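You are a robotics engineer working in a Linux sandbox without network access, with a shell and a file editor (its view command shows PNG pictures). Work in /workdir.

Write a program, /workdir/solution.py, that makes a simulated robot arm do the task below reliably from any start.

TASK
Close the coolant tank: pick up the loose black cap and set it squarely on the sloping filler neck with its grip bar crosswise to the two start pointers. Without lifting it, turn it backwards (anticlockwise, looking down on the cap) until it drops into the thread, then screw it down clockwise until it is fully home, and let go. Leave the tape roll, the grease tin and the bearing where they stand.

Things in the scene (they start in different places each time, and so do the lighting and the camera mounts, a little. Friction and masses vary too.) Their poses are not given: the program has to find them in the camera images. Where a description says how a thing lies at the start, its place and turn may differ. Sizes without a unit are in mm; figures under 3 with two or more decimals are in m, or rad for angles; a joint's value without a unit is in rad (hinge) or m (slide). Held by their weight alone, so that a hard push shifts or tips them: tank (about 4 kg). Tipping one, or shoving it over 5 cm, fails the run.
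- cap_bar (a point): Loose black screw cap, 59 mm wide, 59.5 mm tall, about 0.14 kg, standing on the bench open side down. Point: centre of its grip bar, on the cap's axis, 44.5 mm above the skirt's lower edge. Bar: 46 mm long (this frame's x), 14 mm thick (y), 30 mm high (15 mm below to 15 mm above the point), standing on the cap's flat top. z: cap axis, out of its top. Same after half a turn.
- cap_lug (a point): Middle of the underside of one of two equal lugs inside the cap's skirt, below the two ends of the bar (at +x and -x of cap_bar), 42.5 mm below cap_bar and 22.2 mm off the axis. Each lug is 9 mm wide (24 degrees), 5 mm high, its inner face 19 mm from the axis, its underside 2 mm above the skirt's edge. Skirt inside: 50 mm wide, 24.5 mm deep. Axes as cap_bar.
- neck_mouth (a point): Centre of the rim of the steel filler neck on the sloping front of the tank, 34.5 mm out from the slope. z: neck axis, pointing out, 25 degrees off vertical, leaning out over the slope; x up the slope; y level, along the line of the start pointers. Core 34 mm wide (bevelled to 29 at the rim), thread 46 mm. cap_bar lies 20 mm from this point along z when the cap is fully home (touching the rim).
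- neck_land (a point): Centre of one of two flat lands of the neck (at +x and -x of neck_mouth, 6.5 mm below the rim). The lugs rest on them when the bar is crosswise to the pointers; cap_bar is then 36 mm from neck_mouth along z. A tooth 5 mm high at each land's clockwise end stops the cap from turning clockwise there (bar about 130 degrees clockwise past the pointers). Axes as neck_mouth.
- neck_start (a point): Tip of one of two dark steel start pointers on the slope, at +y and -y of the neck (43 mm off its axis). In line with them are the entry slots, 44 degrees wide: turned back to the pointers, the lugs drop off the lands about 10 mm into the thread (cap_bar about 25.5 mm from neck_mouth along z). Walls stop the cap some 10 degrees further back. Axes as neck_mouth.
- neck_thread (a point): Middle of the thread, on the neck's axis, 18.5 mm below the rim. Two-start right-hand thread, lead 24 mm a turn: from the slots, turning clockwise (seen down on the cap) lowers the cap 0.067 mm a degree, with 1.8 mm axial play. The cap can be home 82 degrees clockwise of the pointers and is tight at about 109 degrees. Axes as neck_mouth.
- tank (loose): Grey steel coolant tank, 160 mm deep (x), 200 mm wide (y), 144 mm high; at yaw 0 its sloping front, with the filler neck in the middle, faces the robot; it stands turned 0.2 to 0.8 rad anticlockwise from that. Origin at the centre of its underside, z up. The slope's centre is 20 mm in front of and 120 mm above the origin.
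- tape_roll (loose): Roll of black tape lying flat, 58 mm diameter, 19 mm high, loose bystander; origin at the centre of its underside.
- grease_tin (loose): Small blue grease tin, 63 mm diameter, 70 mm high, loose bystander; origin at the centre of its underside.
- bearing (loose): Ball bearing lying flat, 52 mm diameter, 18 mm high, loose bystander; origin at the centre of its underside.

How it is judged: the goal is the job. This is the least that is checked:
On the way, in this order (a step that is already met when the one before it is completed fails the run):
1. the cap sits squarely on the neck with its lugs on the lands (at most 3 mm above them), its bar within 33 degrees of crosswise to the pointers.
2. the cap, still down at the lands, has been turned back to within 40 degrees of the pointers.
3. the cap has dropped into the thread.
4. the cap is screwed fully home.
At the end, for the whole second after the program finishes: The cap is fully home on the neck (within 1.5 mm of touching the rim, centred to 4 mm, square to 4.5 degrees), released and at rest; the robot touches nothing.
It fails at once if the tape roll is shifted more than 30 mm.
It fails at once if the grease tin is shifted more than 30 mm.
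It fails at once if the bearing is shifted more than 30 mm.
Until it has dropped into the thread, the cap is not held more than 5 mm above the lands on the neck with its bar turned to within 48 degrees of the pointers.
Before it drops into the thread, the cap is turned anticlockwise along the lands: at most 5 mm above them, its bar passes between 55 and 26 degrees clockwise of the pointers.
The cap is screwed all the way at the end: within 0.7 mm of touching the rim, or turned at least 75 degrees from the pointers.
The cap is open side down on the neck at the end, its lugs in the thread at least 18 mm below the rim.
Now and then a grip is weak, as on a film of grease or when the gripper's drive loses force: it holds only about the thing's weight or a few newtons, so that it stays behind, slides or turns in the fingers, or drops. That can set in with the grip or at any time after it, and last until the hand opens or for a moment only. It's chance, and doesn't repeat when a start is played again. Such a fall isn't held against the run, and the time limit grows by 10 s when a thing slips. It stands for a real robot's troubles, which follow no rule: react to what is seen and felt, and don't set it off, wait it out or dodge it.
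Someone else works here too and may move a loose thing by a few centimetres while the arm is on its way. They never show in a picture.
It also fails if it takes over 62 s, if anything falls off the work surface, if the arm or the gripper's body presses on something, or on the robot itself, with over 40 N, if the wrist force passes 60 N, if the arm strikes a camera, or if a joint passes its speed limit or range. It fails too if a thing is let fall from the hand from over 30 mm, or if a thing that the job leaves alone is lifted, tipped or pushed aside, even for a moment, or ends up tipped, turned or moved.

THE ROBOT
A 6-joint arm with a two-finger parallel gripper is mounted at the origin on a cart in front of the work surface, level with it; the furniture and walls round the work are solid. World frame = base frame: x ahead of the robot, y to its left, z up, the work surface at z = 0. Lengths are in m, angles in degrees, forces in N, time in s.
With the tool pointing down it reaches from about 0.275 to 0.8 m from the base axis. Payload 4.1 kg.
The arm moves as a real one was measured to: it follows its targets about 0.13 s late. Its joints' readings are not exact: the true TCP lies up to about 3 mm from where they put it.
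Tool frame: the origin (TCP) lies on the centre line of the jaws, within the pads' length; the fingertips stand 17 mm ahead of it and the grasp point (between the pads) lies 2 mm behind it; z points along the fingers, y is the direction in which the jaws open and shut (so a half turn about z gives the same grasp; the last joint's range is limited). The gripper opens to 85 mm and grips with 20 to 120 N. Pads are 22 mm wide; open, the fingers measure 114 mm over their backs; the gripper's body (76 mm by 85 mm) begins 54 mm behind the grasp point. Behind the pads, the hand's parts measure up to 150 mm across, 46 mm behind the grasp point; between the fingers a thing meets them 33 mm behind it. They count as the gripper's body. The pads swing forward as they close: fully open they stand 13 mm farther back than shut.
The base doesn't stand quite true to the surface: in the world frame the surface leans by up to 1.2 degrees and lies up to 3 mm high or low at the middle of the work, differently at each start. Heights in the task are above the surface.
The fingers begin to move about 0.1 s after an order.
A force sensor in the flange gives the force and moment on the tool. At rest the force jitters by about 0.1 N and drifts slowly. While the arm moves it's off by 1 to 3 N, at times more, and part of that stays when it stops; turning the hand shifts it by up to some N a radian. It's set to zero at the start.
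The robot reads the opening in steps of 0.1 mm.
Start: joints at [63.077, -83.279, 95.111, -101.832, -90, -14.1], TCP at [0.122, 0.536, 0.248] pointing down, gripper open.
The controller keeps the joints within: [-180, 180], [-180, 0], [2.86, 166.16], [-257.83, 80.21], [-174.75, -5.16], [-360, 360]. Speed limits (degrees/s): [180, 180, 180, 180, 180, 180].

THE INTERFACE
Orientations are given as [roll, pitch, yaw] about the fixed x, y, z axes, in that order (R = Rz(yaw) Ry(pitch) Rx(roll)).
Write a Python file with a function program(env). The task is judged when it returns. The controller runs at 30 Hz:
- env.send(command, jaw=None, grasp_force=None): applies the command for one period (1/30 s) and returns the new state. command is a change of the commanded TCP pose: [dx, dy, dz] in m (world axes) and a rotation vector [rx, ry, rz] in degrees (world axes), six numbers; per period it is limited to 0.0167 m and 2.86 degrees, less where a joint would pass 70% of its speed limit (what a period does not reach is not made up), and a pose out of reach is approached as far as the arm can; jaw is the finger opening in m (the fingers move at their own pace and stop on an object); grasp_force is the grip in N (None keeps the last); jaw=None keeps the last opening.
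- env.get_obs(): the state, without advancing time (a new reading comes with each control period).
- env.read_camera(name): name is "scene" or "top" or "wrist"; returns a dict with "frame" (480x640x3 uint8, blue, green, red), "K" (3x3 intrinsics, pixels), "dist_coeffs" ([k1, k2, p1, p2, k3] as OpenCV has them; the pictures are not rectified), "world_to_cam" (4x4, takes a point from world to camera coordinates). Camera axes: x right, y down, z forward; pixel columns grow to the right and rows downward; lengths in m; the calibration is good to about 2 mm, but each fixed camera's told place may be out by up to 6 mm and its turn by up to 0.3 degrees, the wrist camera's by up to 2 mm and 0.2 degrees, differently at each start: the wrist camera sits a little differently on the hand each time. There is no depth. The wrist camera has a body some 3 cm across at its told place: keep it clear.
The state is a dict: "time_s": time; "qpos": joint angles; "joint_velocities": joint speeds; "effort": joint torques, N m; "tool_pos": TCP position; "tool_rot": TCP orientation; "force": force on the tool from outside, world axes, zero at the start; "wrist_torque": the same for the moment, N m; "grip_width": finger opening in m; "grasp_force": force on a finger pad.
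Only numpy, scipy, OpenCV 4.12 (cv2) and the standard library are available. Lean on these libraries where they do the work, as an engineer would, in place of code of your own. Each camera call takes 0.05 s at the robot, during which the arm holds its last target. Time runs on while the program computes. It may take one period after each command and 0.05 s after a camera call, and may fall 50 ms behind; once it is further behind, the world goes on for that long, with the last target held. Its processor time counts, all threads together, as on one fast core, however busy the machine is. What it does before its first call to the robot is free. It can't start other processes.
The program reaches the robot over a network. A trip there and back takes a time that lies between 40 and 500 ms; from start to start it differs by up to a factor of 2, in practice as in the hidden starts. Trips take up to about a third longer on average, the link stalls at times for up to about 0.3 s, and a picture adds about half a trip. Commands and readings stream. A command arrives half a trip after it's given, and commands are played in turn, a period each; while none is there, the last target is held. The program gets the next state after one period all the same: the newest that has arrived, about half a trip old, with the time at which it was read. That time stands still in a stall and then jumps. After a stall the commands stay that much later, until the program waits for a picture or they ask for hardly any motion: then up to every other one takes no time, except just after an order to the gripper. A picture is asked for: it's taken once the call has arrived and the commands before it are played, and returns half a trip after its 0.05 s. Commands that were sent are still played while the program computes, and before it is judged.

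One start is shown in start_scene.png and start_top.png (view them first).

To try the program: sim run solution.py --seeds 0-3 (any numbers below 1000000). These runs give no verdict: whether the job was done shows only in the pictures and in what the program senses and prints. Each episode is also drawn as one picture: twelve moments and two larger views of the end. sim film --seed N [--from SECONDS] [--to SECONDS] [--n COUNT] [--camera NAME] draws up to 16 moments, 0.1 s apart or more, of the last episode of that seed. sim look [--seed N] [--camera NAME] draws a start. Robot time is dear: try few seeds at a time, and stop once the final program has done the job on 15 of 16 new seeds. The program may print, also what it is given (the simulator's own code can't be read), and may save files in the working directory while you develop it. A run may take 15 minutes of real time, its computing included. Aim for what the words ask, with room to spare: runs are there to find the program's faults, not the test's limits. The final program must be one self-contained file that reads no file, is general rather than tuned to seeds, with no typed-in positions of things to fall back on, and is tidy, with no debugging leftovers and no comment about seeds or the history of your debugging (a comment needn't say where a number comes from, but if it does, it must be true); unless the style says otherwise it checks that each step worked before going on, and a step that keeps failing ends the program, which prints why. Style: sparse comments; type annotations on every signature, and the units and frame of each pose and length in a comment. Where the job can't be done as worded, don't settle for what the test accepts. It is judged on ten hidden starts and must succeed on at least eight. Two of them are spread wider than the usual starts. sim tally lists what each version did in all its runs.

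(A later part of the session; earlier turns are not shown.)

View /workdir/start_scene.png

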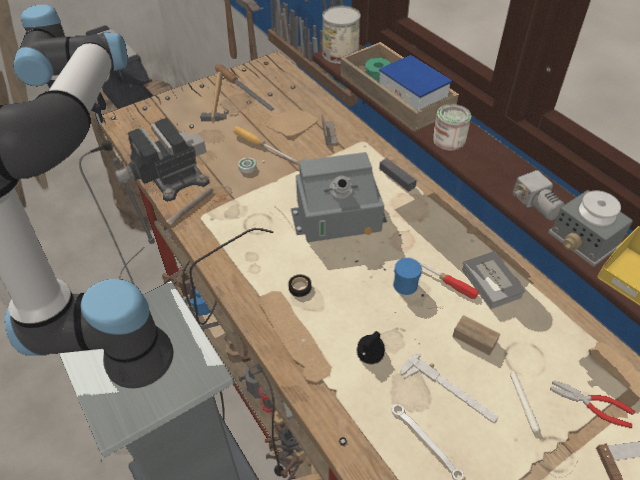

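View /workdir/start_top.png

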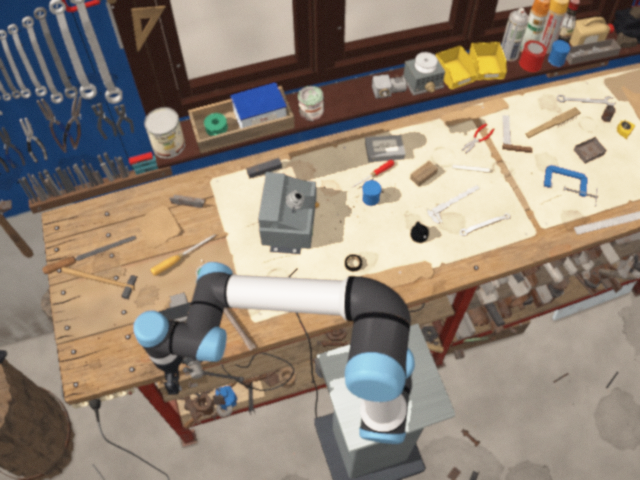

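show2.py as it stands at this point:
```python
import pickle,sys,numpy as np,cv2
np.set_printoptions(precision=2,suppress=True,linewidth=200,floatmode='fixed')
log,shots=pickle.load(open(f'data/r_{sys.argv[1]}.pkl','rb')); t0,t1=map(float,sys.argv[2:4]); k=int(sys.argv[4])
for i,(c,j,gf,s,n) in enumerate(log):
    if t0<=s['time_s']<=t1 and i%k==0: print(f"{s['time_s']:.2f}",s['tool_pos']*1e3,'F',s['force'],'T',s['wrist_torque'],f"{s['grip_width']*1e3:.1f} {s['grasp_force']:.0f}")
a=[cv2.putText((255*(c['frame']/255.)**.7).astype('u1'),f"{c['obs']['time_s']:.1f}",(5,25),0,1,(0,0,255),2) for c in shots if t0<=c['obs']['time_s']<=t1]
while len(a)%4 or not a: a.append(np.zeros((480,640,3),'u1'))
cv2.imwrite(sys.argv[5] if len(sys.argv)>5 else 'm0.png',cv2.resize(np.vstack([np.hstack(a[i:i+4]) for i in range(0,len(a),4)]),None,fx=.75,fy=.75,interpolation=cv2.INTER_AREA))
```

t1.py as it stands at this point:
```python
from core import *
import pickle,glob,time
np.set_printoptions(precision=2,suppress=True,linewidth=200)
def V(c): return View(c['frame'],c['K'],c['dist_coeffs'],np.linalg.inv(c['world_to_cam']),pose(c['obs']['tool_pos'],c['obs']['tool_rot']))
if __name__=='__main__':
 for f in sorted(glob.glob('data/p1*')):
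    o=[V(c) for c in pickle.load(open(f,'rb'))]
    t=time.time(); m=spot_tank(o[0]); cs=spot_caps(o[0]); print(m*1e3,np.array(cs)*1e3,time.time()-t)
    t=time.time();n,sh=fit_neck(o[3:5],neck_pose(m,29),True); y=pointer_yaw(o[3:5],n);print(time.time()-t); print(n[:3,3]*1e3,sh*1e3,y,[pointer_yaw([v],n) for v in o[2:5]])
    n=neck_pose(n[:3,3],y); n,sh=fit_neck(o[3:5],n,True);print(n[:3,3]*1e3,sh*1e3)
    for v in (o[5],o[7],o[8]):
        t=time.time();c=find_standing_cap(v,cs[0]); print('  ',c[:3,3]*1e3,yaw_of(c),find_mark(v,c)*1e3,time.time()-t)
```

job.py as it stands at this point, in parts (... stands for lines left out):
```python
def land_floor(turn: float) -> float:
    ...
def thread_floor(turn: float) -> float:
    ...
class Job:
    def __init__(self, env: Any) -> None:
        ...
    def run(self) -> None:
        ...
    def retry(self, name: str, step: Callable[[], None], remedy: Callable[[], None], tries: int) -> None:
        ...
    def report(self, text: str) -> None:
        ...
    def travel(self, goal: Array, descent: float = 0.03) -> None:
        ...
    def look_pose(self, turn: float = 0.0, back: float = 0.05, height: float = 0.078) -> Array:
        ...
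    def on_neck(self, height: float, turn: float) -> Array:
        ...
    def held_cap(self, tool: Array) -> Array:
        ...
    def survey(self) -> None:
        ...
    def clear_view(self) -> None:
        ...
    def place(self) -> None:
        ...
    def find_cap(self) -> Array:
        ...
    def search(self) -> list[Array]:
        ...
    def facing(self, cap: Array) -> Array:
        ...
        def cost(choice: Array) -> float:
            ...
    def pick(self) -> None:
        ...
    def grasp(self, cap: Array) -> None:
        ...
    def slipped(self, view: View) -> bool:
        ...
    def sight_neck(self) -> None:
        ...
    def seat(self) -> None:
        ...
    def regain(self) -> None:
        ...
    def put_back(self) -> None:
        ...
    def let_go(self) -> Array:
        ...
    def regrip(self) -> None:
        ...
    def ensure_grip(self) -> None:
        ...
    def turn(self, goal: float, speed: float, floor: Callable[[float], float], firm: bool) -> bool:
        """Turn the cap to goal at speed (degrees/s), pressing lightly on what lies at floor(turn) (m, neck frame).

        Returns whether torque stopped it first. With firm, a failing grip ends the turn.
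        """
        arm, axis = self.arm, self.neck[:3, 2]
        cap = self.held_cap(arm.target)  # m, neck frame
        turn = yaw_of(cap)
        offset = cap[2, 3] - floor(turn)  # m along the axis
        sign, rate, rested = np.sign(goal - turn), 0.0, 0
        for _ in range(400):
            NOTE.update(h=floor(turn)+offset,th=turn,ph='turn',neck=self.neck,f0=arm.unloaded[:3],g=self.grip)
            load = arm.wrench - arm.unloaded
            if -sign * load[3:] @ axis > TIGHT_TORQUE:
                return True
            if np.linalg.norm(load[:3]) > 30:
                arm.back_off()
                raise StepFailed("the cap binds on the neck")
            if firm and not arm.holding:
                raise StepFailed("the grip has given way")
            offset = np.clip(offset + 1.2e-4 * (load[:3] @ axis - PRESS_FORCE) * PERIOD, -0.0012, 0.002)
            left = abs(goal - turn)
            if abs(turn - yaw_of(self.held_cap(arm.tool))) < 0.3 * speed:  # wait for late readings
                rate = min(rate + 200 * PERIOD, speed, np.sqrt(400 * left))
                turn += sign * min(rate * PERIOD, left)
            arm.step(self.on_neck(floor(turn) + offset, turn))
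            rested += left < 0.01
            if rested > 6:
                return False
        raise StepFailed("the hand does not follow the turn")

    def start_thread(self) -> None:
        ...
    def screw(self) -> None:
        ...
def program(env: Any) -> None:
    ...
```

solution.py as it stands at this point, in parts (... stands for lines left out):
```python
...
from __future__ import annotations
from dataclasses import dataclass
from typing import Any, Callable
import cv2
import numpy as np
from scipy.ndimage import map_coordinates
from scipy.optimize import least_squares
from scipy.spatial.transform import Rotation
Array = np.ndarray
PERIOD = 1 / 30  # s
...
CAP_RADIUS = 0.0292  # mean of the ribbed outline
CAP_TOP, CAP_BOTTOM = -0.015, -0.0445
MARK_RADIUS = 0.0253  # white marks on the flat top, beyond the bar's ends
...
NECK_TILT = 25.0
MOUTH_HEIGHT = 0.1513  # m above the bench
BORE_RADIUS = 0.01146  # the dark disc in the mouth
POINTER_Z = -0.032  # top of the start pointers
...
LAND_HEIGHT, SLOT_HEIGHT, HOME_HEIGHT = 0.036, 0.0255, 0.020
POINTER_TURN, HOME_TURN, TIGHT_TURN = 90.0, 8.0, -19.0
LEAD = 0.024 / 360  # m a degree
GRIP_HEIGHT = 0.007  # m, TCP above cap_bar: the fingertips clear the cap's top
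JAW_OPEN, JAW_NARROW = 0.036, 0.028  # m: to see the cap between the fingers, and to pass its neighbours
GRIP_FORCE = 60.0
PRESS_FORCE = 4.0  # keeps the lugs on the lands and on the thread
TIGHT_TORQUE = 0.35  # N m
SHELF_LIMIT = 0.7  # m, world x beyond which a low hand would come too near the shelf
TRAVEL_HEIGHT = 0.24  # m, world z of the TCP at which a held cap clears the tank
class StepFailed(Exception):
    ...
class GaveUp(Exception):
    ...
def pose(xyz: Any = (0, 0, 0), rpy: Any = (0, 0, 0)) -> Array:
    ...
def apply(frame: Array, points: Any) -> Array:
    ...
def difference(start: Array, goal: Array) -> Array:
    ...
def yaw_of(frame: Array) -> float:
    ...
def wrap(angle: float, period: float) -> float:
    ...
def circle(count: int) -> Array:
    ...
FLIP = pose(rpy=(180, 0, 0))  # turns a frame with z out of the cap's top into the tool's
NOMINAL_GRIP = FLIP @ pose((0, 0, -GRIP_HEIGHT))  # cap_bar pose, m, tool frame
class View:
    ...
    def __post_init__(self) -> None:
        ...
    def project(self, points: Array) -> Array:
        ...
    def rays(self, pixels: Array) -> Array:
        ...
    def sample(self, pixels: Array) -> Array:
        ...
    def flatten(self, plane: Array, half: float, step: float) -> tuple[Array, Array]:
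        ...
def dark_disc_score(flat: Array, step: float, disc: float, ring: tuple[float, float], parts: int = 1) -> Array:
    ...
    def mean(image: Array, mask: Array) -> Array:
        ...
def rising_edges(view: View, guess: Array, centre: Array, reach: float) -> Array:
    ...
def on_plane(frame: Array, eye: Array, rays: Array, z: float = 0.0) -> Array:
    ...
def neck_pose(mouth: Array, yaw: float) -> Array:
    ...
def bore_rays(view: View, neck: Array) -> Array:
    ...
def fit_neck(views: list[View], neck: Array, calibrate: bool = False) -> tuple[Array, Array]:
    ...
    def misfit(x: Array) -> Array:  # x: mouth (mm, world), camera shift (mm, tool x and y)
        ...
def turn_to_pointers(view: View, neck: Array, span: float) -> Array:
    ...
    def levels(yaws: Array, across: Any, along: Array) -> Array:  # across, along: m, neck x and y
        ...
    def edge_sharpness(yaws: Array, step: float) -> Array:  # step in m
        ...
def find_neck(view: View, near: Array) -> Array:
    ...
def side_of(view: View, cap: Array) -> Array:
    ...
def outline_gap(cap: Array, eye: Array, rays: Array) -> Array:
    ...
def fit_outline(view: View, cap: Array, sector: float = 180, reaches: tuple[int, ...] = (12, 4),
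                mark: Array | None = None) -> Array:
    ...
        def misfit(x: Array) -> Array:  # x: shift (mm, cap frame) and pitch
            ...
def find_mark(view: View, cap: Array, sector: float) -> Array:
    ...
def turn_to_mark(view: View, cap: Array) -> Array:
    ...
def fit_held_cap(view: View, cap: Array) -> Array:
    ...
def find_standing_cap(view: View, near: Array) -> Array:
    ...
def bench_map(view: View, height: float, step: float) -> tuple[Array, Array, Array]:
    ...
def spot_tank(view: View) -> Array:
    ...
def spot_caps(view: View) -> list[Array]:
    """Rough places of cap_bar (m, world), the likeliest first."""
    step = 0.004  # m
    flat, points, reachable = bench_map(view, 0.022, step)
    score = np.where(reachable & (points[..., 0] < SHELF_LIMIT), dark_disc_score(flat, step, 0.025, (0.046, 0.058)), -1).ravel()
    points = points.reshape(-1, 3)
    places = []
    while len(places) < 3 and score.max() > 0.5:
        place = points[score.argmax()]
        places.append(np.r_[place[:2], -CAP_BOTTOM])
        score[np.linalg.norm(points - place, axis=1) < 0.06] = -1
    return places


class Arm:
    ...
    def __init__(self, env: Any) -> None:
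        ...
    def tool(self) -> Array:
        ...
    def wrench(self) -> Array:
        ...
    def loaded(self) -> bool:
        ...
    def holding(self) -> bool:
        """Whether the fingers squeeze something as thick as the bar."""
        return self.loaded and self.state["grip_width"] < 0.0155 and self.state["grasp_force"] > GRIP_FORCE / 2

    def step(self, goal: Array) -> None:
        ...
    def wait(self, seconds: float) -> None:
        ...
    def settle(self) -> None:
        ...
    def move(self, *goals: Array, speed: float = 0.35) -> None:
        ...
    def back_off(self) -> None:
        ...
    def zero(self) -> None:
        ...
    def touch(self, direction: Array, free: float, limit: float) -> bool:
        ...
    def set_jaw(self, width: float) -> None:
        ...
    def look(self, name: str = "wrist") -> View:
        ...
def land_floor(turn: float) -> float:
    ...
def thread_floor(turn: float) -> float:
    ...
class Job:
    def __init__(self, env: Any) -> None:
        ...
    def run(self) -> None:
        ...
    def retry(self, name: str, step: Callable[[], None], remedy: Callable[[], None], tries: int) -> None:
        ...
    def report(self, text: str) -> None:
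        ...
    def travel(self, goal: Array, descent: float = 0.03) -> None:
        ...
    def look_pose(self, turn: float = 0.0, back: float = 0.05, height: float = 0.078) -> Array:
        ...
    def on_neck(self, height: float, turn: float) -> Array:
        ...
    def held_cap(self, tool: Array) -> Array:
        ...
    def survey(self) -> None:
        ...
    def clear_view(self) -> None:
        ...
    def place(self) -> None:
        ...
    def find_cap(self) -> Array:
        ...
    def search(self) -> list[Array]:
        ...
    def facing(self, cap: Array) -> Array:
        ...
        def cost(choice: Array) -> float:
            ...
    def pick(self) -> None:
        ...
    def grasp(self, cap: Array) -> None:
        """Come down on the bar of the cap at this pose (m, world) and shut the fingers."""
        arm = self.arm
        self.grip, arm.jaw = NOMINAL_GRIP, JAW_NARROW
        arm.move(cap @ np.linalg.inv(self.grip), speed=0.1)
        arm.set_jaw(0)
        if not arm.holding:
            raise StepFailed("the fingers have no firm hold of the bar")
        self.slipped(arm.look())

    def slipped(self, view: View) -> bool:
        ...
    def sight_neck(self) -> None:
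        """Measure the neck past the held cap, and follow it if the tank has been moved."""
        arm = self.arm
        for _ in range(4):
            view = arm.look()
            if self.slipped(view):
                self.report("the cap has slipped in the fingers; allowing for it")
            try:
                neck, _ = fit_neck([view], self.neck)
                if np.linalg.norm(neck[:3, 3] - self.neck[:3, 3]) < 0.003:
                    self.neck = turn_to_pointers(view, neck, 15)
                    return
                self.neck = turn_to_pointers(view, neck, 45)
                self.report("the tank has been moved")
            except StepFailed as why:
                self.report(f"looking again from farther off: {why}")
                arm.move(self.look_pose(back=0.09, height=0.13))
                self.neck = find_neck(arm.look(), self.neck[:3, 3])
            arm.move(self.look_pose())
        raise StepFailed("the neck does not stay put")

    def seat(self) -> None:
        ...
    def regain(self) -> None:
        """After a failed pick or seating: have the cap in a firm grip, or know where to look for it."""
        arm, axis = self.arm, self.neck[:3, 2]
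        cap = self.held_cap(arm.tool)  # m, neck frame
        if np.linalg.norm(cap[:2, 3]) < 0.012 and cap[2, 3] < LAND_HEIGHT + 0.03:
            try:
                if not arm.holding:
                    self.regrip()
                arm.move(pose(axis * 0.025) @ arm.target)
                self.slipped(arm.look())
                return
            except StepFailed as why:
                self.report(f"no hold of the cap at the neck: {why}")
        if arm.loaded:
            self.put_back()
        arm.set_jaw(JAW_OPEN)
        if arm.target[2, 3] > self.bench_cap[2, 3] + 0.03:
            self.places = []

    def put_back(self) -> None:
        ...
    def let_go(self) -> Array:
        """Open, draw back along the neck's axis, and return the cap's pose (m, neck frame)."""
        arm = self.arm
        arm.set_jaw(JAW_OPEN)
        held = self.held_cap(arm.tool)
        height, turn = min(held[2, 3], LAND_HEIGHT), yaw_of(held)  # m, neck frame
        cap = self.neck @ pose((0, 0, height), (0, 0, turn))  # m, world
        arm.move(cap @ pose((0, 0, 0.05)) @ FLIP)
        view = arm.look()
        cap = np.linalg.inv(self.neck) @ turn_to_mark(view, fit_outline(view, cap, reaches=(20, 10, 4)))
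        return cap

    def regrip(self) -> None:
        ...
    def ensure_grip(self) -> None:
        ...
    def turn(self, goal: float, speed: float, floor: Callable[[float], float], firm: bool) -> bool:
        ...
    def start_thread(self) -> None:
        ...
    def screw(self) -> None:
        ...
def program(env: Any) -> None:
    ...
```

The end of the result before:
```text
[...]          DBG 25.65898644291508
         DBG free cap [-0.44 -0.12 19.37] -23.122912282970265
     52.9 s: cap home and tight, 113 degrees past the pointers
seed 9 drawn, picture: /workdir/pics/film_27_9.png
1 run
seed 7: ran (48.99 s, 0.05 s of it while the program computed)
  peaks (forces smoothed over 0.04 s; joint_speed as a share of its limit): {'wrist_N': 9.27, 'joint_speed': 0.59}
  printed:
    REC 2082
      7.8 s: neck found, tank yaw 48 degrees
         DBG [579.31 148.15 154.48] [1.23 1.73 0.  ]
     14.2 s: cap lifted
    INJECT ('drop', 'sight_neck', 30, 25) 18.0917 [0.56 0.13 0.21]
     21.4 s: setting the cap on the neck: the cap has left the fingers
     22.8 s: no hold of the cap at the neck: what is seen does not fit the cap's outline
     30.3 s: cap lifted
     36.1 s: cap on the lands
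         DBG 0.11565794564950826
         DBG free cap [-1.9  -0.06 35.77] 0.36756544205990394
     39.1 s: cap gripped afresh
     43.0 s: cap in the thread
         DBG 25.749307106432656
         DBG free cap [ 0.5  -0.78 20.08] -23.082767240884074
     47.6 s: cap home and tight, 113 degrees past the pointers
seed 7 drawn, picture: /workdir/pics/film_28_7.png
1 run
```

```bash
cd /workdir; python3 show2.py 2042 12.2 14.3 2 m0.png; echo; python3 show2.py 2042 18.8 20.8 2 m1.png; echo;  python3 show2.py 2082 29 37 8 m2.png; python3 show2.py 2042 11 21 1000 m0.png >/dev/null; python3 -c "
import cv2,numpy as np
cv2.imwrite('m.png',np.vstack([cv2.imread(f'm{i}.png') for i in (0,2)]))
from t1 import *
for t,a,b in ((2042,13,28),(2082,29,37)):
  log,shots=pickle.load(open(f'data/r_{t}.pkl','rb'))
  for c in shots:
    if a<c['obs']['time_s']<b and c['obs']['grip_width']<.02:
        v=V(c); print(c['obs']['time_s'],c['obs']['grasp_force'],difference(NOMINAL_GRIP,np.linalg.inv(v.tool)@fit_held_cap(v,v.tool@NOMINAL_GRIP))*[1e3,1e3,1e3,1,1,1])
"
```

View /workdir/m.png

```text
12.25 [ 574.98 -150.83   68.32] F [ 0.64 -0.09 -2.21] T [ 0.00 -0.00 -0.00] 28.0 0
12.32 [ 574.89 -150.75   65.29] F [-0.23  1.04 -0.61] T [ 0.00  0.02 -0.01] 28.0 0
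12.38 [ 575.10 -150.82   62.94] F [0.52 1.25 0.57] T [ 0.01 -0.02 -0.01] 28.0 0
12.45 [ 575.08 -150.74   58.80] F [-0.68  1.83 -0.17] T [-0.00 -0.00 -0.02] 28.0 0
12.53 [ 575.09 -150.69   54.12] F [-0.42 -0.18 -1.22] T [ 0.01 -0.01 -0.01] 28.0 0
12.59 [ 574.98 -150.60   51.11] F [ 0.38  0.87 -0.61] T [ 0.00  0.00 -0.00] 28.0 0
12.65 [ 574.97 -150.58   49.79] F [-0.28  0.66 -0.49] T [-0.01  0.01 -0.02] 28.0 0
12.72 [ 575.00 -150.59   49.24] F [ 0.19  0.59 -0.18] T [-0.01  0.01 -0.01] 28.0 0
12.78 [ 575.04 -150.60   49.07] F [-0.29  0.33  0.08] T [ 0.00  0.00 -0.02] 28.0 0
12.86 [ 575.06 -150.60   49.03] F [-0.33  0.18 -0.04] T [ 0.00 -0.01 -0.00] 28.0 0
12.92 [ 575.06 -150.60   49.02] F [-0.24  0.21  0.18] T [-0.01 -0.01 -0.01] 28.0 0
12.98 [ 575.07 -150.61   49.02] F [-0.60  0.33 -0.01] T [-0.00 -0.01 -0.01] 19.7 0
13.06 [ 575.21 -150.73   49.30] F [-0.81  0.74  3.66] T [ 0.06  0.30 -0.02] 13.0 60
13.12 [ 575.20 -150.72   49.30] F [-0.51  0.58  4.05] T [-0.00  0.26 -0.01] 13.0 60
13.38 [ 575.20 -150.71   49.29] F [-1.32 -0.02  4.37] T [-0.14  0.47 -0.01] 13.0 60
13.45 [ 575.17 -150.73   49.30] F [-1.30  0.38  2.32] T [-0.07  0.38 -0.00] 13.3 45
13.51 [ 575.03 -150.64   49.44] F [-0.27  0.26 -2.23] T [-0.01 -0.02 -0.01] 13.8 12
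13.58 [ 574.87 -150.52   51.77] F [-0.76  1.50 -3.76] T [ 0.02 -0.03 -0.02] 13.8 10
13.62 [ 574.83 -150.50   54.53] F [ 0.12  1.34 -2.85] T [ 0.01 -0.01 -0.00] 12.7 64
13.62 [ 574.83 -150.50   54.53] F [ 0.12  1.34 -2.85] T [ 0.01 -0.01 -0.00] 12.7 64
13.78 [ 575.15 -150.64   63.00] F [-0.17  0.65 -1.80] T [ 0.01 -0.02 -0.02] 12.7 64
13.85 [ 575.07 -150.60   63.64] F [ 0.12  0.32 -2.30] T [ 0.01 -0.00  0.00] 12.7 64
14.10 [ 575.00 -150.57   63.89] F [-0.08  0.49 -2.19] T [ 0.01 -0.02 -0.02] 12.7 64
14.17 [ 575.00 -150.57   63.90] F [-0.23  0.19 -2.90] T [ 0.01 -0.01  0.00] 12.7 64
14.22 [ 574.99 -150.57   63.89] F [ 0.27  0.60 -2.46] T [ 0.01 -0.01 -0.00] 12.7 64
14.30 [ 574.99 -150.58   63.90] F [-0.31  0.38 -2.68] T [ 0.02 -0.01 -0.00] 12.7 64

18.86 [ 575.54 -150.63   66.75] F [-0.79  2.52  0.35] T [-0.01 -0.01 -0.01] 28.0 0
18.92 [ 575.48 -150.65   61.65] F [-0.30  2.13 -0.24] T [-0.01 -0.01 -0.01] 28.0 0
18.98 [ 575.43 -150.69   56.60] F [ 0.01  0.75 -0.17] T [-0.00  0.00 -0.00] 28.0 0
19.06 [ 575.38 -150.72   52.31] F [ 0.45 -0.54 -0.26] T [ 0.00 -0.00  0.00] 28.0 0
19.12 [ 575.31 -150.71   50.17] F [-0.00  0.37 -0.89] T [-0.00  0.01 -0.00] 28.0 0
19.18 [ 575.33 -150.72   49.41] F [0.03 0.13 0.32] T [-0.01  0.01  0.01] 28.0 0
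19.25 [ 575.36 -150.75   49.12] F [ 0.30  0.03 -0.89] T [ 0.00 -0.01  0.00] 28.0 0
19.32 [ 575.40 -150.76   49.04] F [ 0.93  0.69 -0.47] T [ 0.00 -0.01  0.00] 28.0 0
19.38 [ 575.41 -150.76   49.02] F [ 0.81  0.63 -0.53] T [ 0.01 -0.01  0.00] 28.0 0
19.45 [ 575.41 -150.77   49.02] F [ 0.59  0.86 -0.34] T [0.01 0.00 0.01] 24.4 0
19.52 [ 575.41 -150.76   49.02] F [ 0.87  0.45 -0.50] T [ 0.01 -0.00  0.01] 14.7 0
19.57 [ 575.56 -150.86   49.29] F [-0.26  0.60  2.76] T [ 0.03  0.22 -0.01] 13.0 60
19.65 [ 575.57 -150.86   49.30] F [0.05 0.67 2.47] T [ 0.02  0.20 -0.01] 13.0 60
19.92 [ 575.46 -150.83   49.16] F [0.19 0.09 0.61] T [-0.04  0.08  0.00] 13.8 12
19.98 [ 575.43 -150.81   49.18] F [-0.18  0.69 -0.67] T [-0.05  0.03 -0.00] 13.8 12
20.05 [ 575.23 -150.69   50.20] F [ 0.55  1.35 -3.50] T [ 0.00 -0.01 -0.00] 13.8 11
20.11 [ 575.16 -150.65   53.64] F [ 0.21  0.84 -3.27] T [ 0.01  0.02 -0.01] 13.8 10
20.18 [ 575.36 -150.75   58.96] F [ 0.87  1.38 -0.84] T [-0.00  0.04 -0.01] 13.8 8
20.23 [ 575.51 -150.81   61.99] F [ 0.23  0.65 -1.08] T [ 0.01  0.05 -0.01] 13.8 7
20.32 [ 575.45 -150.78   63.50] F [ 0.33  1.08 -1.66] T [ 0.00 -0.01  0.00] 13.6 12
20.38 [ 575.41 -150.76   63.78] F [-0.23  1.23 -2.12] T [ 0.02 -0.01 -0.01] 13.6 12
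20.62 [ 575.35 -150.73   63.91] F [-0.12  0.66 -1.99] T [-0.00 -0.02 -0.02] 13.6 12
20.68 [ 575.35 -150.74   63.91] F [-0.30  0.57 -1.71] T [ 0.01 -0.02 -0.01] 13.6 12
20.75 [ 575.35 -150.73   63.91] F [-0.12  0.36 -1.92] T [ 0.00 -0.02 -0.00] 13.6 12

29.06 [360.12 -56.81  48.26] F [-0.18  0.65  0.65] T [ 0.01  0.01 -0.00] 28.0 0
29.32 [360.35 -56.92  48.35] F [-0.50  0.62  4.56] T [ 0.13  0.08 -0.01] 13.0 60
29.74 [360.23 -56.86  48.50] F [ 0.38  0.00 -1.55] T [-0.00  0.00  0.00] 13.0 59
30.00 [360.27 -56.87  61.96] F [-0.08  0.64 -0.56] T [0.02 0.01 0.00] 13.5 31
30.42 [360.01 -56.75  63.48] F [-0.56  1.00 -1.84] T [ 0.02  0.01 -0.01] 13.5 30
30.69 [360.29 -56.92 104.21] F [ 0.19  0.49 -2.92] T [ 0.01  0.01 -0.01] 13.5 30
30.96 [361.03 -57.23 189.67] F [ 0.45 -1.12 -2.06] T [-0.03  0.05  0.01] 13.5 30
31.22 [379.50 -40.61 237.18] F [-2.78 -0.16 -0.70] T [-0.09  0.15  0.01] 13.5 30
31.49 [439.91  12.18 240.40] F [-0.49  0.60 -1.63] T [-0.02  0.03  0.02] 13.5 30
31.76 [501.70  66.83 240.16] F [ 1.44 -0.57 -0.82] T [ 0.08 -0.14 -0.01] 13.5 30
32.02 [526.47  89.13 231.67] F [ 0.31 -0.31 -0.23] T [-0.03 -0.01 -0.00] 13.5 30
32.29 [526.99  89.56 206.45] F [-0.41 -1.35 -2.04] T [-0.69  0.60  0.00] 13.5 30
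32.70 [527.13  89.76 203.76] F [-0.60 -1.17 -0.05] T [-0.61  0.55  0.01] 13.5 30
32.98 [536.47 100.10 207.49] F [-0.02 -1.50 -1.79] T [-0.77  0.66 -0.00] 13.5 30
33.23 [559.55 126.31 213.36] F [ 0.51 -1.11  0.24] T [-0.53  0.46 -0.01] 13.5 30
33.66 [562.81 130.18 206.88] F [-0.21 -2.00 -0.81] T [-0.63  0.54 -0.01] 13.5 30
33.92 [562.91 130.25 206.70] F [-0.42 -1.91 -0.94] T [-0.62  0.54 -0.00] 13.5 30
34.18 [563.71 131.17 204.03] F [-0.92 -1.73 -0.23] T [-0.62  0.55  0.01] 13.5 30
34.45 [564.59 132.16 201.19] F [-0.24 -2.08 -0.90] T [-0.61  0.53 -0.00] 13.5 30
34.71 [565.46 133.12 198.41] F [-0.51 -1.25 -0.35] T [-0.62  0.55 -0.00] 13.5 30
34.98 [566.35 134.14 195.49] F [-0.19 -1.96 -0.67] T [-0.63  0.54 -0.01] 13.5 30
35.25 [566.77 134.60 194.19] F [-0.27 -2.19 -0.68] T [-0.63  0.55 -0.01] 13.5 30
35.52 [567.21 135.06 192.85] F [-1.69 -3.36  1.87] T [-0.68  0.64  0.02] 13.5 30
35.78 [567.72 135.49 191.86] F [-2.27 -2.60  2.86] T [-0.49  0.54  0.04] 13.5 30
36.21 [567.49 135.40 191.88] F [-0.79 -2.08 -0.31] T [-0.63  0.54  0.01] 13.5 30
36.47 [567.56 135.41 192.00] F [-0.70 -2.01  0.67] T [-0.52  0.46 -0.00] 35.1 0
36.73 [567.35 135.26 192.37] F [-0.18 -1.53  0.02] T [-0.52  0.45  0.00] 36.0 0
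36.99 [559.06 125.40 219.96] F [ 0.87 -1.05  1.80] T [-0.54  0.45 -0.01] 36.0 0
13.35 59.987985491752625 [-0.55 -0.36 -0.25 -0.   -0.4  -0.  ]
14.0583 64.34924840927124 [-0.69 -0.05  3.07 -0.   -0.29 -0.  ]
19.8417 26.56965047121048 [-0.78 -0.3  -0.28 -0.   -0.35 -0.  ]
20.55 11.54638409614563 [-0.77 -0.07 13.97  0.   -0.43  0.  ]
27.0583 59.863890409469604 [-0.72 -0.37 -0.23 -0.   -0.37  0.  ]
27.7833 59.15478765964508 [-0.86 -0.3  -0.24  0.    0.08 -0.  ]
29.6 59.42869484424591 [-1.24 -1.28 -0.62  0.    0.1  -0.  ]
30.2583 30.294669270515442 [-1.33 -1.45 -0.76 -0.    0.89  0.  ]
32.6667 30.301448106765747 [-1.14 -1.41 -0.81  0.    0.47 -0.  ]
33.6167 30.301254987716675 [-1.23 -1.45 -0.89  0.    0.81  0.  ]
36.1333 29.77738380432129 [-1.66 -1.44 -1.6   0.    1.6  -0.  ]
```

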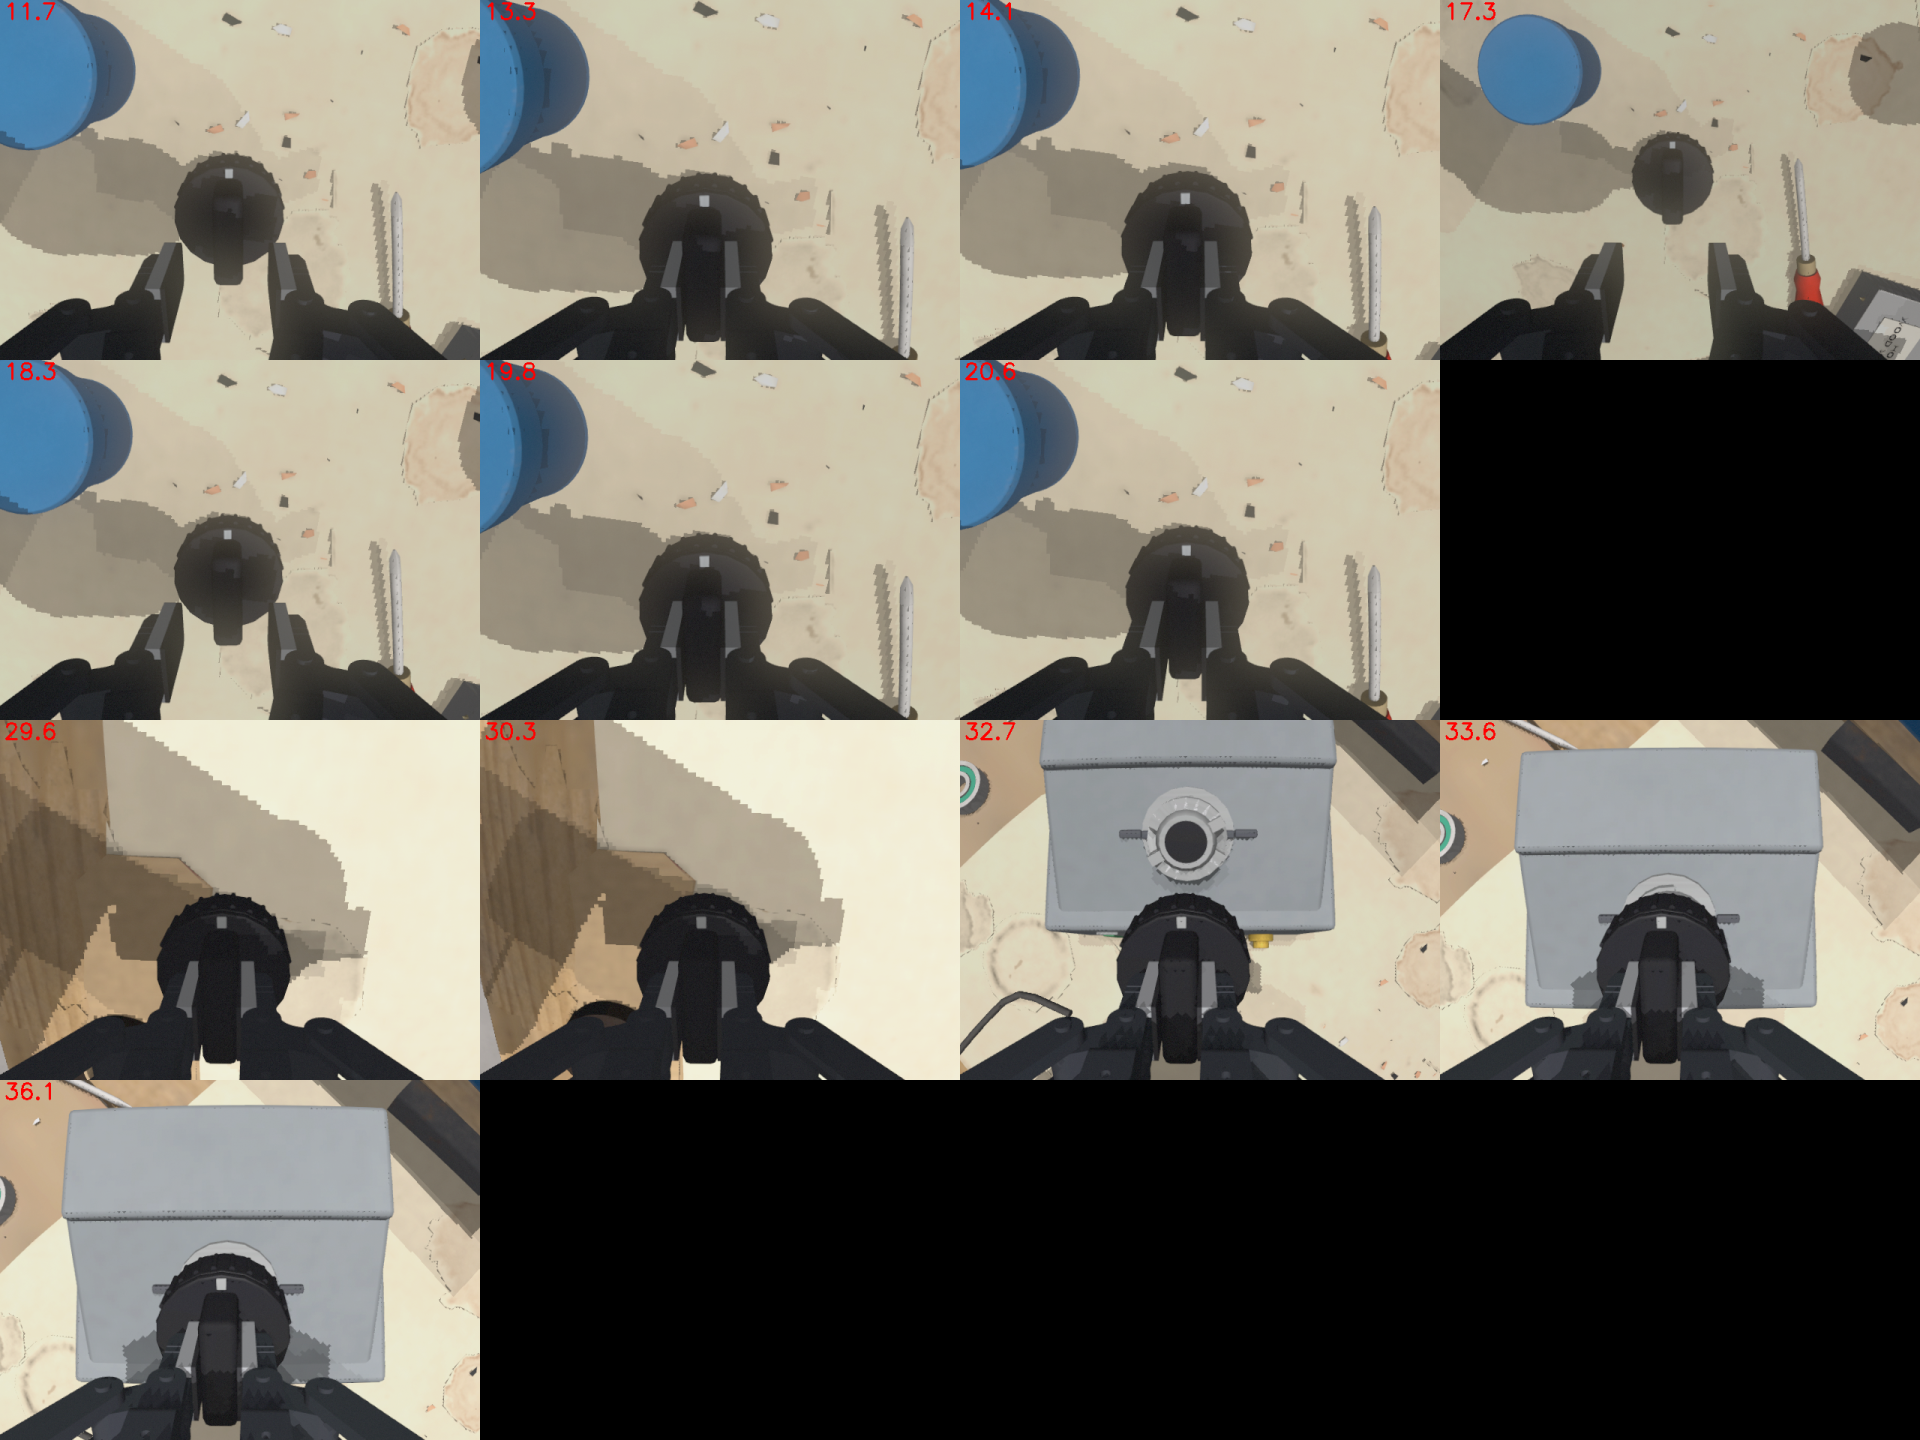

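```bash
cd /workdir; python3 - <<'E'
def edit(f,pairs):
    s=open(f).read()
    for a,b in pairs:
        assert a in s,a
        s=s.replace(a,b)
    open(f,'w').write(s)
edit('arm.py',[('> GRIP_FORCE / 2','> 0.7 * GRIP_FORCE')])
edit('core.py',[("    score = np.where(reachable & (points[..., 0] < SHELF_LIMIT), dark","    reachable &= points[..., 0] < SHELF_LIMIT\n    score = np.where(reachable, dark")])
edit('job.py',[('''        if not arm.holding:
            raise StepFailed("the fingers have no firm hold of the bar")
        self.slipped(arm.look())
''','''        view = arm.look()
        if not arm.holding:
            raise StepFailed("the fingers have no firm hold of the bar")
        self.slipped(view)
''')])
E
cat core.py arm.py job.py | grep -v -e "DBG" -e "NOTE.update" > solution.py; sed -n '1,60p;355,500p' solution.py
```

```bash
cd /workdir; sim run solution.py --seeds 100-107
```

```text
"""Close the coolant tank: pick up the cap, seat it, back it into the thread and screw it home.

Lengths are in m, angles in degrees, forces in N. A pose is a 4x4 matrix from the thing's
frame to the world frame unless its comment names another.
"""
from __future__ import annotations

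from dataclasses import dataclass
from typing import Any, Callable

import cv2
import numpy as np
from scipy.ndimage import map_coordinates
from scipy.optimize import least_squares
from scipy.spatial.transform import Rotation

Array = np.ndarray
PERIOD = 1 / 30  # s

# Cap, m in the cap_bar frame
CAP_RADIUS = 0.0292  # mean of the ribbed outline
CAP_TOP, CAP_BOTTOM = -0.015, -0.0445
MARK_RADIUS = 0.0253  # white marks on the flat top, beyond the bar's ends

# Neck, m in the neck_mouth frame
NECK_TILT = 25.0
MOUTH_HEIGHT = 0.1513  # m above the bench
BORE_RADIUS = 0.01146  # the dark disc in the mouth
POINTER_Z = -0.032  # top of the start pointers

# The cap on the neck: height of cap_bar along the neck's z (m) and its turn about z from crosswise
LAND_HEIGHT, SLOT_HEIGHT, HOME_HEIGHT = 0.036, 0.0255, 0.020
POINTER_TURN, HOME_TURN, TIGHT_TURN = 90.0, 8.0, -19.0
LEAD = 0.024 / 360  # m a degree

GRIP_HEIGHT = 0.007  # m, TCP above cap_bar: the fingertips clear the cap's top
JAW_OPEN, JAW_NARROW = 0.036, 0.028  # m: to see the cap between the fingers, and to pass its neighbours
GRIP_FORCE = 60.0
PRESS_FORCE = 4.0  # keeps the lugs on the lands and on the thread
TIGHT_TORQUE = 0.35  # N m
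SHELF_LIMIT = 0.7  # m, world x beyond which a low hand would come too near the shelf
TRAVEL_HEIGHT = 0.24  # m, world z of the TCP at which a held cap clears the tank


class StepFailed(Exception):
    """A step did not work; the message says why."""


class GaveUp(Exception):
    """A step keeps failing."""


def pose(xyz: Any = (0, 0, 0), rpy: Any = (0, 0, 0)) -> Array:
    """xyz in m and rpy in degrees, both in the parent frame."""
    out = np.eye(4)
    out[:3, :3] = Rotation.from_euler("xyz", rpy, degrees=True).as_matrix()
    out[:3, 3] = xyz
    return out


    places = []
    while len(places) < 3 and score.max() > 0.5:
        place = points[score.argmax()]
        places.append(np.r_[place[:2], -CAP_BOTTOM])
        score[np.linalg.norm(points - place, axis=1) < 0.06] = -1
    return places


class Arm:
    """Keeps track of the commanded TCP pose and of the newest state."""

    def __init__(self, env: Any) -> None:
        self.env = env
        self.state = env.get_obs()
        self.target = self.tool  # commanded TCP pose, m, world
        self.camera_shift = np.zeros(3)  # true minus told place of the wrist camera, m, tool frame
        self.jaw = JAW_OPEN  # m
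        self.unloaded = np.zeros(6)  # the wrench when last zeroed

    @property
    def tool(self) -> Array:
        """TCP pose as read, m, world."""
        return pose(self.state["tool_pos"], self.state["tool_rot"])

    @property
    def wrench(self) -> Array:
        """Force (N) and moment (N m), world axes."""
        return np.r_[self.state["force"], self.state["wrist_torque"]]

    @property
    def loaded(self) -> bool:
        """Whether the fingers are shut on something, however weakly."""
        return self.jaw == 0 and self.state["grip_width"] > 0.011

    @property
    def holding(self) -> bool:
        """Whether the fingers squeeze something as thick as the bar."""
        return self.loaded and self.state["grip_width"] < 0.0155 and self.state["grasp_force"] > 0.7 * GRIP_FORCE

    def step(self, goal: Array) -> None:
        """Command a nearby TCP pose (m, world) for one period."""
        self.state = self.env.send(difference(self.target, goal), self.jaw, GRIP_FORCE)
        self.target = goal

    def wait(self, seconds: float) -> None:
        for _ in range(round(seconds / PERIOD)):
            self.step(self.target)

    def settle(self) -> None:
        """Wait until the arm has caught up with its target and stands still."""
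        for _ in range(45):
            self.step(self.target)
            gap = difference(self.tool, self.target)
            if np.linalg.norm(gap[:3]) < 0.0003 and np.linalg.norm(gap[3:]) < 0.15:
                return
        if np.linalg.norm(gap[:3]) > 0.004 or np.linalg.norm(gap[3:]) > 2:
            self.target = self.tool
            raise StepFailed("the arm did not reach its target")

    def move(self, *goals: Array, speed: float = 0.35) -> None:
        """Move through TCP poses (m, world), rounding the corners; speed is the peak in m/s."""
        legs, start, begin = [], self.target, 0
        for goal in goals:
            leg = difference(start, goal)
            length = np.linalg.norm(leg[:3])
            seconds = max(1.57 * length / speed, 1.57 * np.linalg.norm(leg[3:]) / 80, np.sqrt(length * 2.5), 0.15)
            count = int(np.ceil(seconds / PERIOD))
            if legs:
                begin -= int(0.3 * min(count, legs[-1][2]))
            legs.append((leg, begin, count))
            start, begin = goal, begin + count
        origin, before = self.target, self.wrench
        for tick in range(1, begin + 1):
            goal = origin.copy()
            for leg, first, count in legs:
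                part = leg * (1 - np.cos(np.pi * np.clip((tick - first) / count, 0, 1))) / 2
                goal[:3, 3] += part[:3]
                goal[:3, :3] = Rotation.from_rotvec(part[3:], degrees=True).as_matrix() @ goal[:3, :3]
            self.step(goal)
            if np.linalg.norm(self.wrench[:3]) > np.linalg.norm(before[:3]) + 20:
                self.back_off()
                raise StepFailed("the hand ran into something")
        self.settle()

    def back_off(self) -> None:
        """Take the target back to where the hand really is."""
        gap = difference(self.target, self.tool)
        count = int(max(np.linalg.norm(gap[:3]) / 0.012, np.linalg.norm(gap[3:]) / 2)) + 1
        for _ in range(count):
            goal = pose(gap[:3] / count) @ self.target
            goal[:3, :3] = Rotation.from_rotvec(gap[3:] / count, degrees=True).as_matrix() @ goal[:3, :3]
            self.step(goal)
        self.wait(0.3)

    def zero(self) -> None:
        samples = []
        for _ in range(4):
            self.step(self.target)
            samples.append(self.wrench)
        self.unloaded = np.mean(samples, axis=0)

    def touch(self, direction: Array, free: float, limit: float) -> bool:
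        """Feel along a world direction for up to limit (m), slowly beyond free (m); True on contact."""
        start, gone, waited = self.target, 0.0, 0
        self.zero()
        while waited < 20:
            load = (self.wrench - self.unloaded)[:3]
            reached = (self.tool[:3, 3] - start[:3, 3]) @ direction
            if -load @ direction > PRESS_FORCE or np.linalg.norm(load) > 12:
                self.step(pose(direction * min(gone, reached + 0.0003)) @ start)
                self.wait(0.3)
                return True
            # The target's lead over the hand bounds the force, however late the readings come.
            speed, lead = (0.014, 0.0025) if gone < free else (0.006, 0.0012)
            ahead = max(gone, min(gone + speed * PERIOD, reached + lead, limit))
            gone, waited = ahead, 0 if ahead > gone + 1e-5 else waited + 1
            self.step(pose(direction * gone) @ start)
        return False

    def set_jaw(self, width: float) -> None:
        """Order an opening (m) and wait until the fingers have stopped."""
        self.jaw = width
        self.wait(0.3)
        for _ in range(30):
            self.step(self.target)
            if abs(self.state["grip_width"] - width) < 0.001 or self.holding:
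                break
        self.wait(0.1)

    def look(self, name: str = "wrist") -> View:
        shot = self.env.read_camera(name)
        self.state = self.env.get_obs()
        camera, tool = np.linalg.inv(shot["world_to_cam"]), self.tool
        if name == "wrist":
            camera[:3, 3] += tool[:3, :3] @ self.camera_shift
        return View(shot["frame"], np.asarray(shot["K"]), np.ravel(shot["dist_coeffs"]), camera, tool)


def land_floor(turn: float) -> float:
    """Height of cap_bar (m, neck frame) with the lugs on the lands, the same at any turn."""
    return LAND_HEIGHT


def thread_floor(turn: float) -> float:
    """Height of cap_bar (m, neck frame) with the lugs on the thread's lower flank, or the cap on the rim."""
    return max(SLOT_HEIGHT + LEAD * (turn - POINTER_TURN), HOME_HEIGHT)
```

```text
seed 100: ran (29.32 s)
  peaks (forces smoothed over 0.04 s; joint_speed as a share of its limit): {'wrist_N': 10.04, 'joint_speed': 0.45}
  printed:
      7.8 s: neck found, tank yaw 42 degrees
     13.3 s: cap lifted
     19.5 s: cap on the lands
     23.4 s: cap in the thread
     28.0 s: cap home and tight, 114 degrees past the pointers
seed 101: ran (30.61 s)
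  peaks (forces smoothed over 0.04 s; joint_speed as a share of its limit): {'wrist_N': 9.04, 'joint_speed': 0.46}
  printed:
      7.9 s: neck found, tank yaw 62 degrees
     14.2 s: cap lifted
     20.6 s: cap on the lands
     24.5 s: cap in the thread
     29.3 s: cap home and tight, 111 degrees past the pointers
seed 102: ran (29.59 s)
  peaks (forces smoothed over 0.04 s; joint_speed as a share of its limit): {'wrist_N': 9.89, 'joint_speed': 0.47}; upsets: ['cap was moved 26 mm at 9.1 s']
  printed:
      7.8 s: neck found, tank yaw 50 degrees
     13.5 s: cap lifted
     19.7 s: cap on the lands
     23.7 s: cap in the thread
     28.3 s: cap home and tight, 113 degrees past the pointers
seed 103: ran (31.12 s)
  peaks (forces smoothed over 0.04 s; joint_speed as a share of its limit): {'wrist_N': 11.9, 'joint_speed': 0.48}; upsets: ['cap was moved 18 mm at 8.0 s']
  printed:
      8.9 s: neck found, tank yaw 55 degrees
     14.2 s: cap lifted
     20.9 s: cap on the lands
     25.1 s: cap in the thread
     29.8 s: cap home and tight, 115 degrees past the pointers
seed 104: ran (31.72 s)
  peaks (forces smoothed over 0.04 s; joint_speed as a share of its limit): {'wrist_N': 11.94, 'joint_speed': 0.47}
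  printed:
      7.9 s: neck found, tank yaw 44 degrees
     14.1 s: cap lifted
     21.6 s: cap on the lands
     25.7 s: cap in the thread
     30.4 s: cap home and tight, 114 degrees past the pointers
seed 105: ran (32.04 s)
  peaks (forces smoothed over 0.04 s; joint_speed as a share of its limit): {'wrist_N': 9.38, 'joint_speed': 0.46}; upsets: ['cap was moved 29 mm at 9.8 s']
  printed:
      7.6 s: neck found, tank yaw 58 degrees
     14.8 s: cap lifted
     21.5 s: cap on the lands
     25.8 s: cap in the thread
     30.7 s: cap home and tight, 120 degrees past the pointers
seed 106: ran (28.64 s)
  peaks (forces smoothed over 0.04 s; joint_speed as a share of its limit): {'wrist_N': 9.93, 'joint_speed': 0.46}
  printed:
      8.2 s: neck found, tank yaw 56 degrees
     13.3 s: cap lifted
     19.0 s: cap on the lands
     23.0 s: cap in the thread
     27.3 s: cap home and tight, 110 degrees past the pointers
seed 107: ran (30.53 s)
  peaks (forces smoothed over 0.04 s; joint_speed as a share of its limit): {'wrist_N': 9.55, 'joint_speed': 0.48}
  printed:
      8.4 s: neck found, tank yaw 66 degrees
     14.2 s: cap lifted
     20.4 s: cap on the lands
     24.5 s: cap in the thread
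     29.2 s: cap home and tight, 114 degrees past the pointers
seed 100 drawn, picture: /workdir/pics/film_36_100.png
seed 101 drawn, picture: /workdir/pics/film_36_101.png
seed 102 drawn, picture: /workdir/pics/film_36_102.png
seed 103 drawn, picture: /workdir/pics/film_36_103.png
seed 104 drawn, picture: /workdir/pics/film_36_104.png
seed 105 drawn, picture: /workdir/pics/film_36_105.png
seed 106 drawn, picture: /workdir/pics/film_36_106.png
seed 107 drawn, picture: /workdir/pics/film_36_107.png
8 run
```

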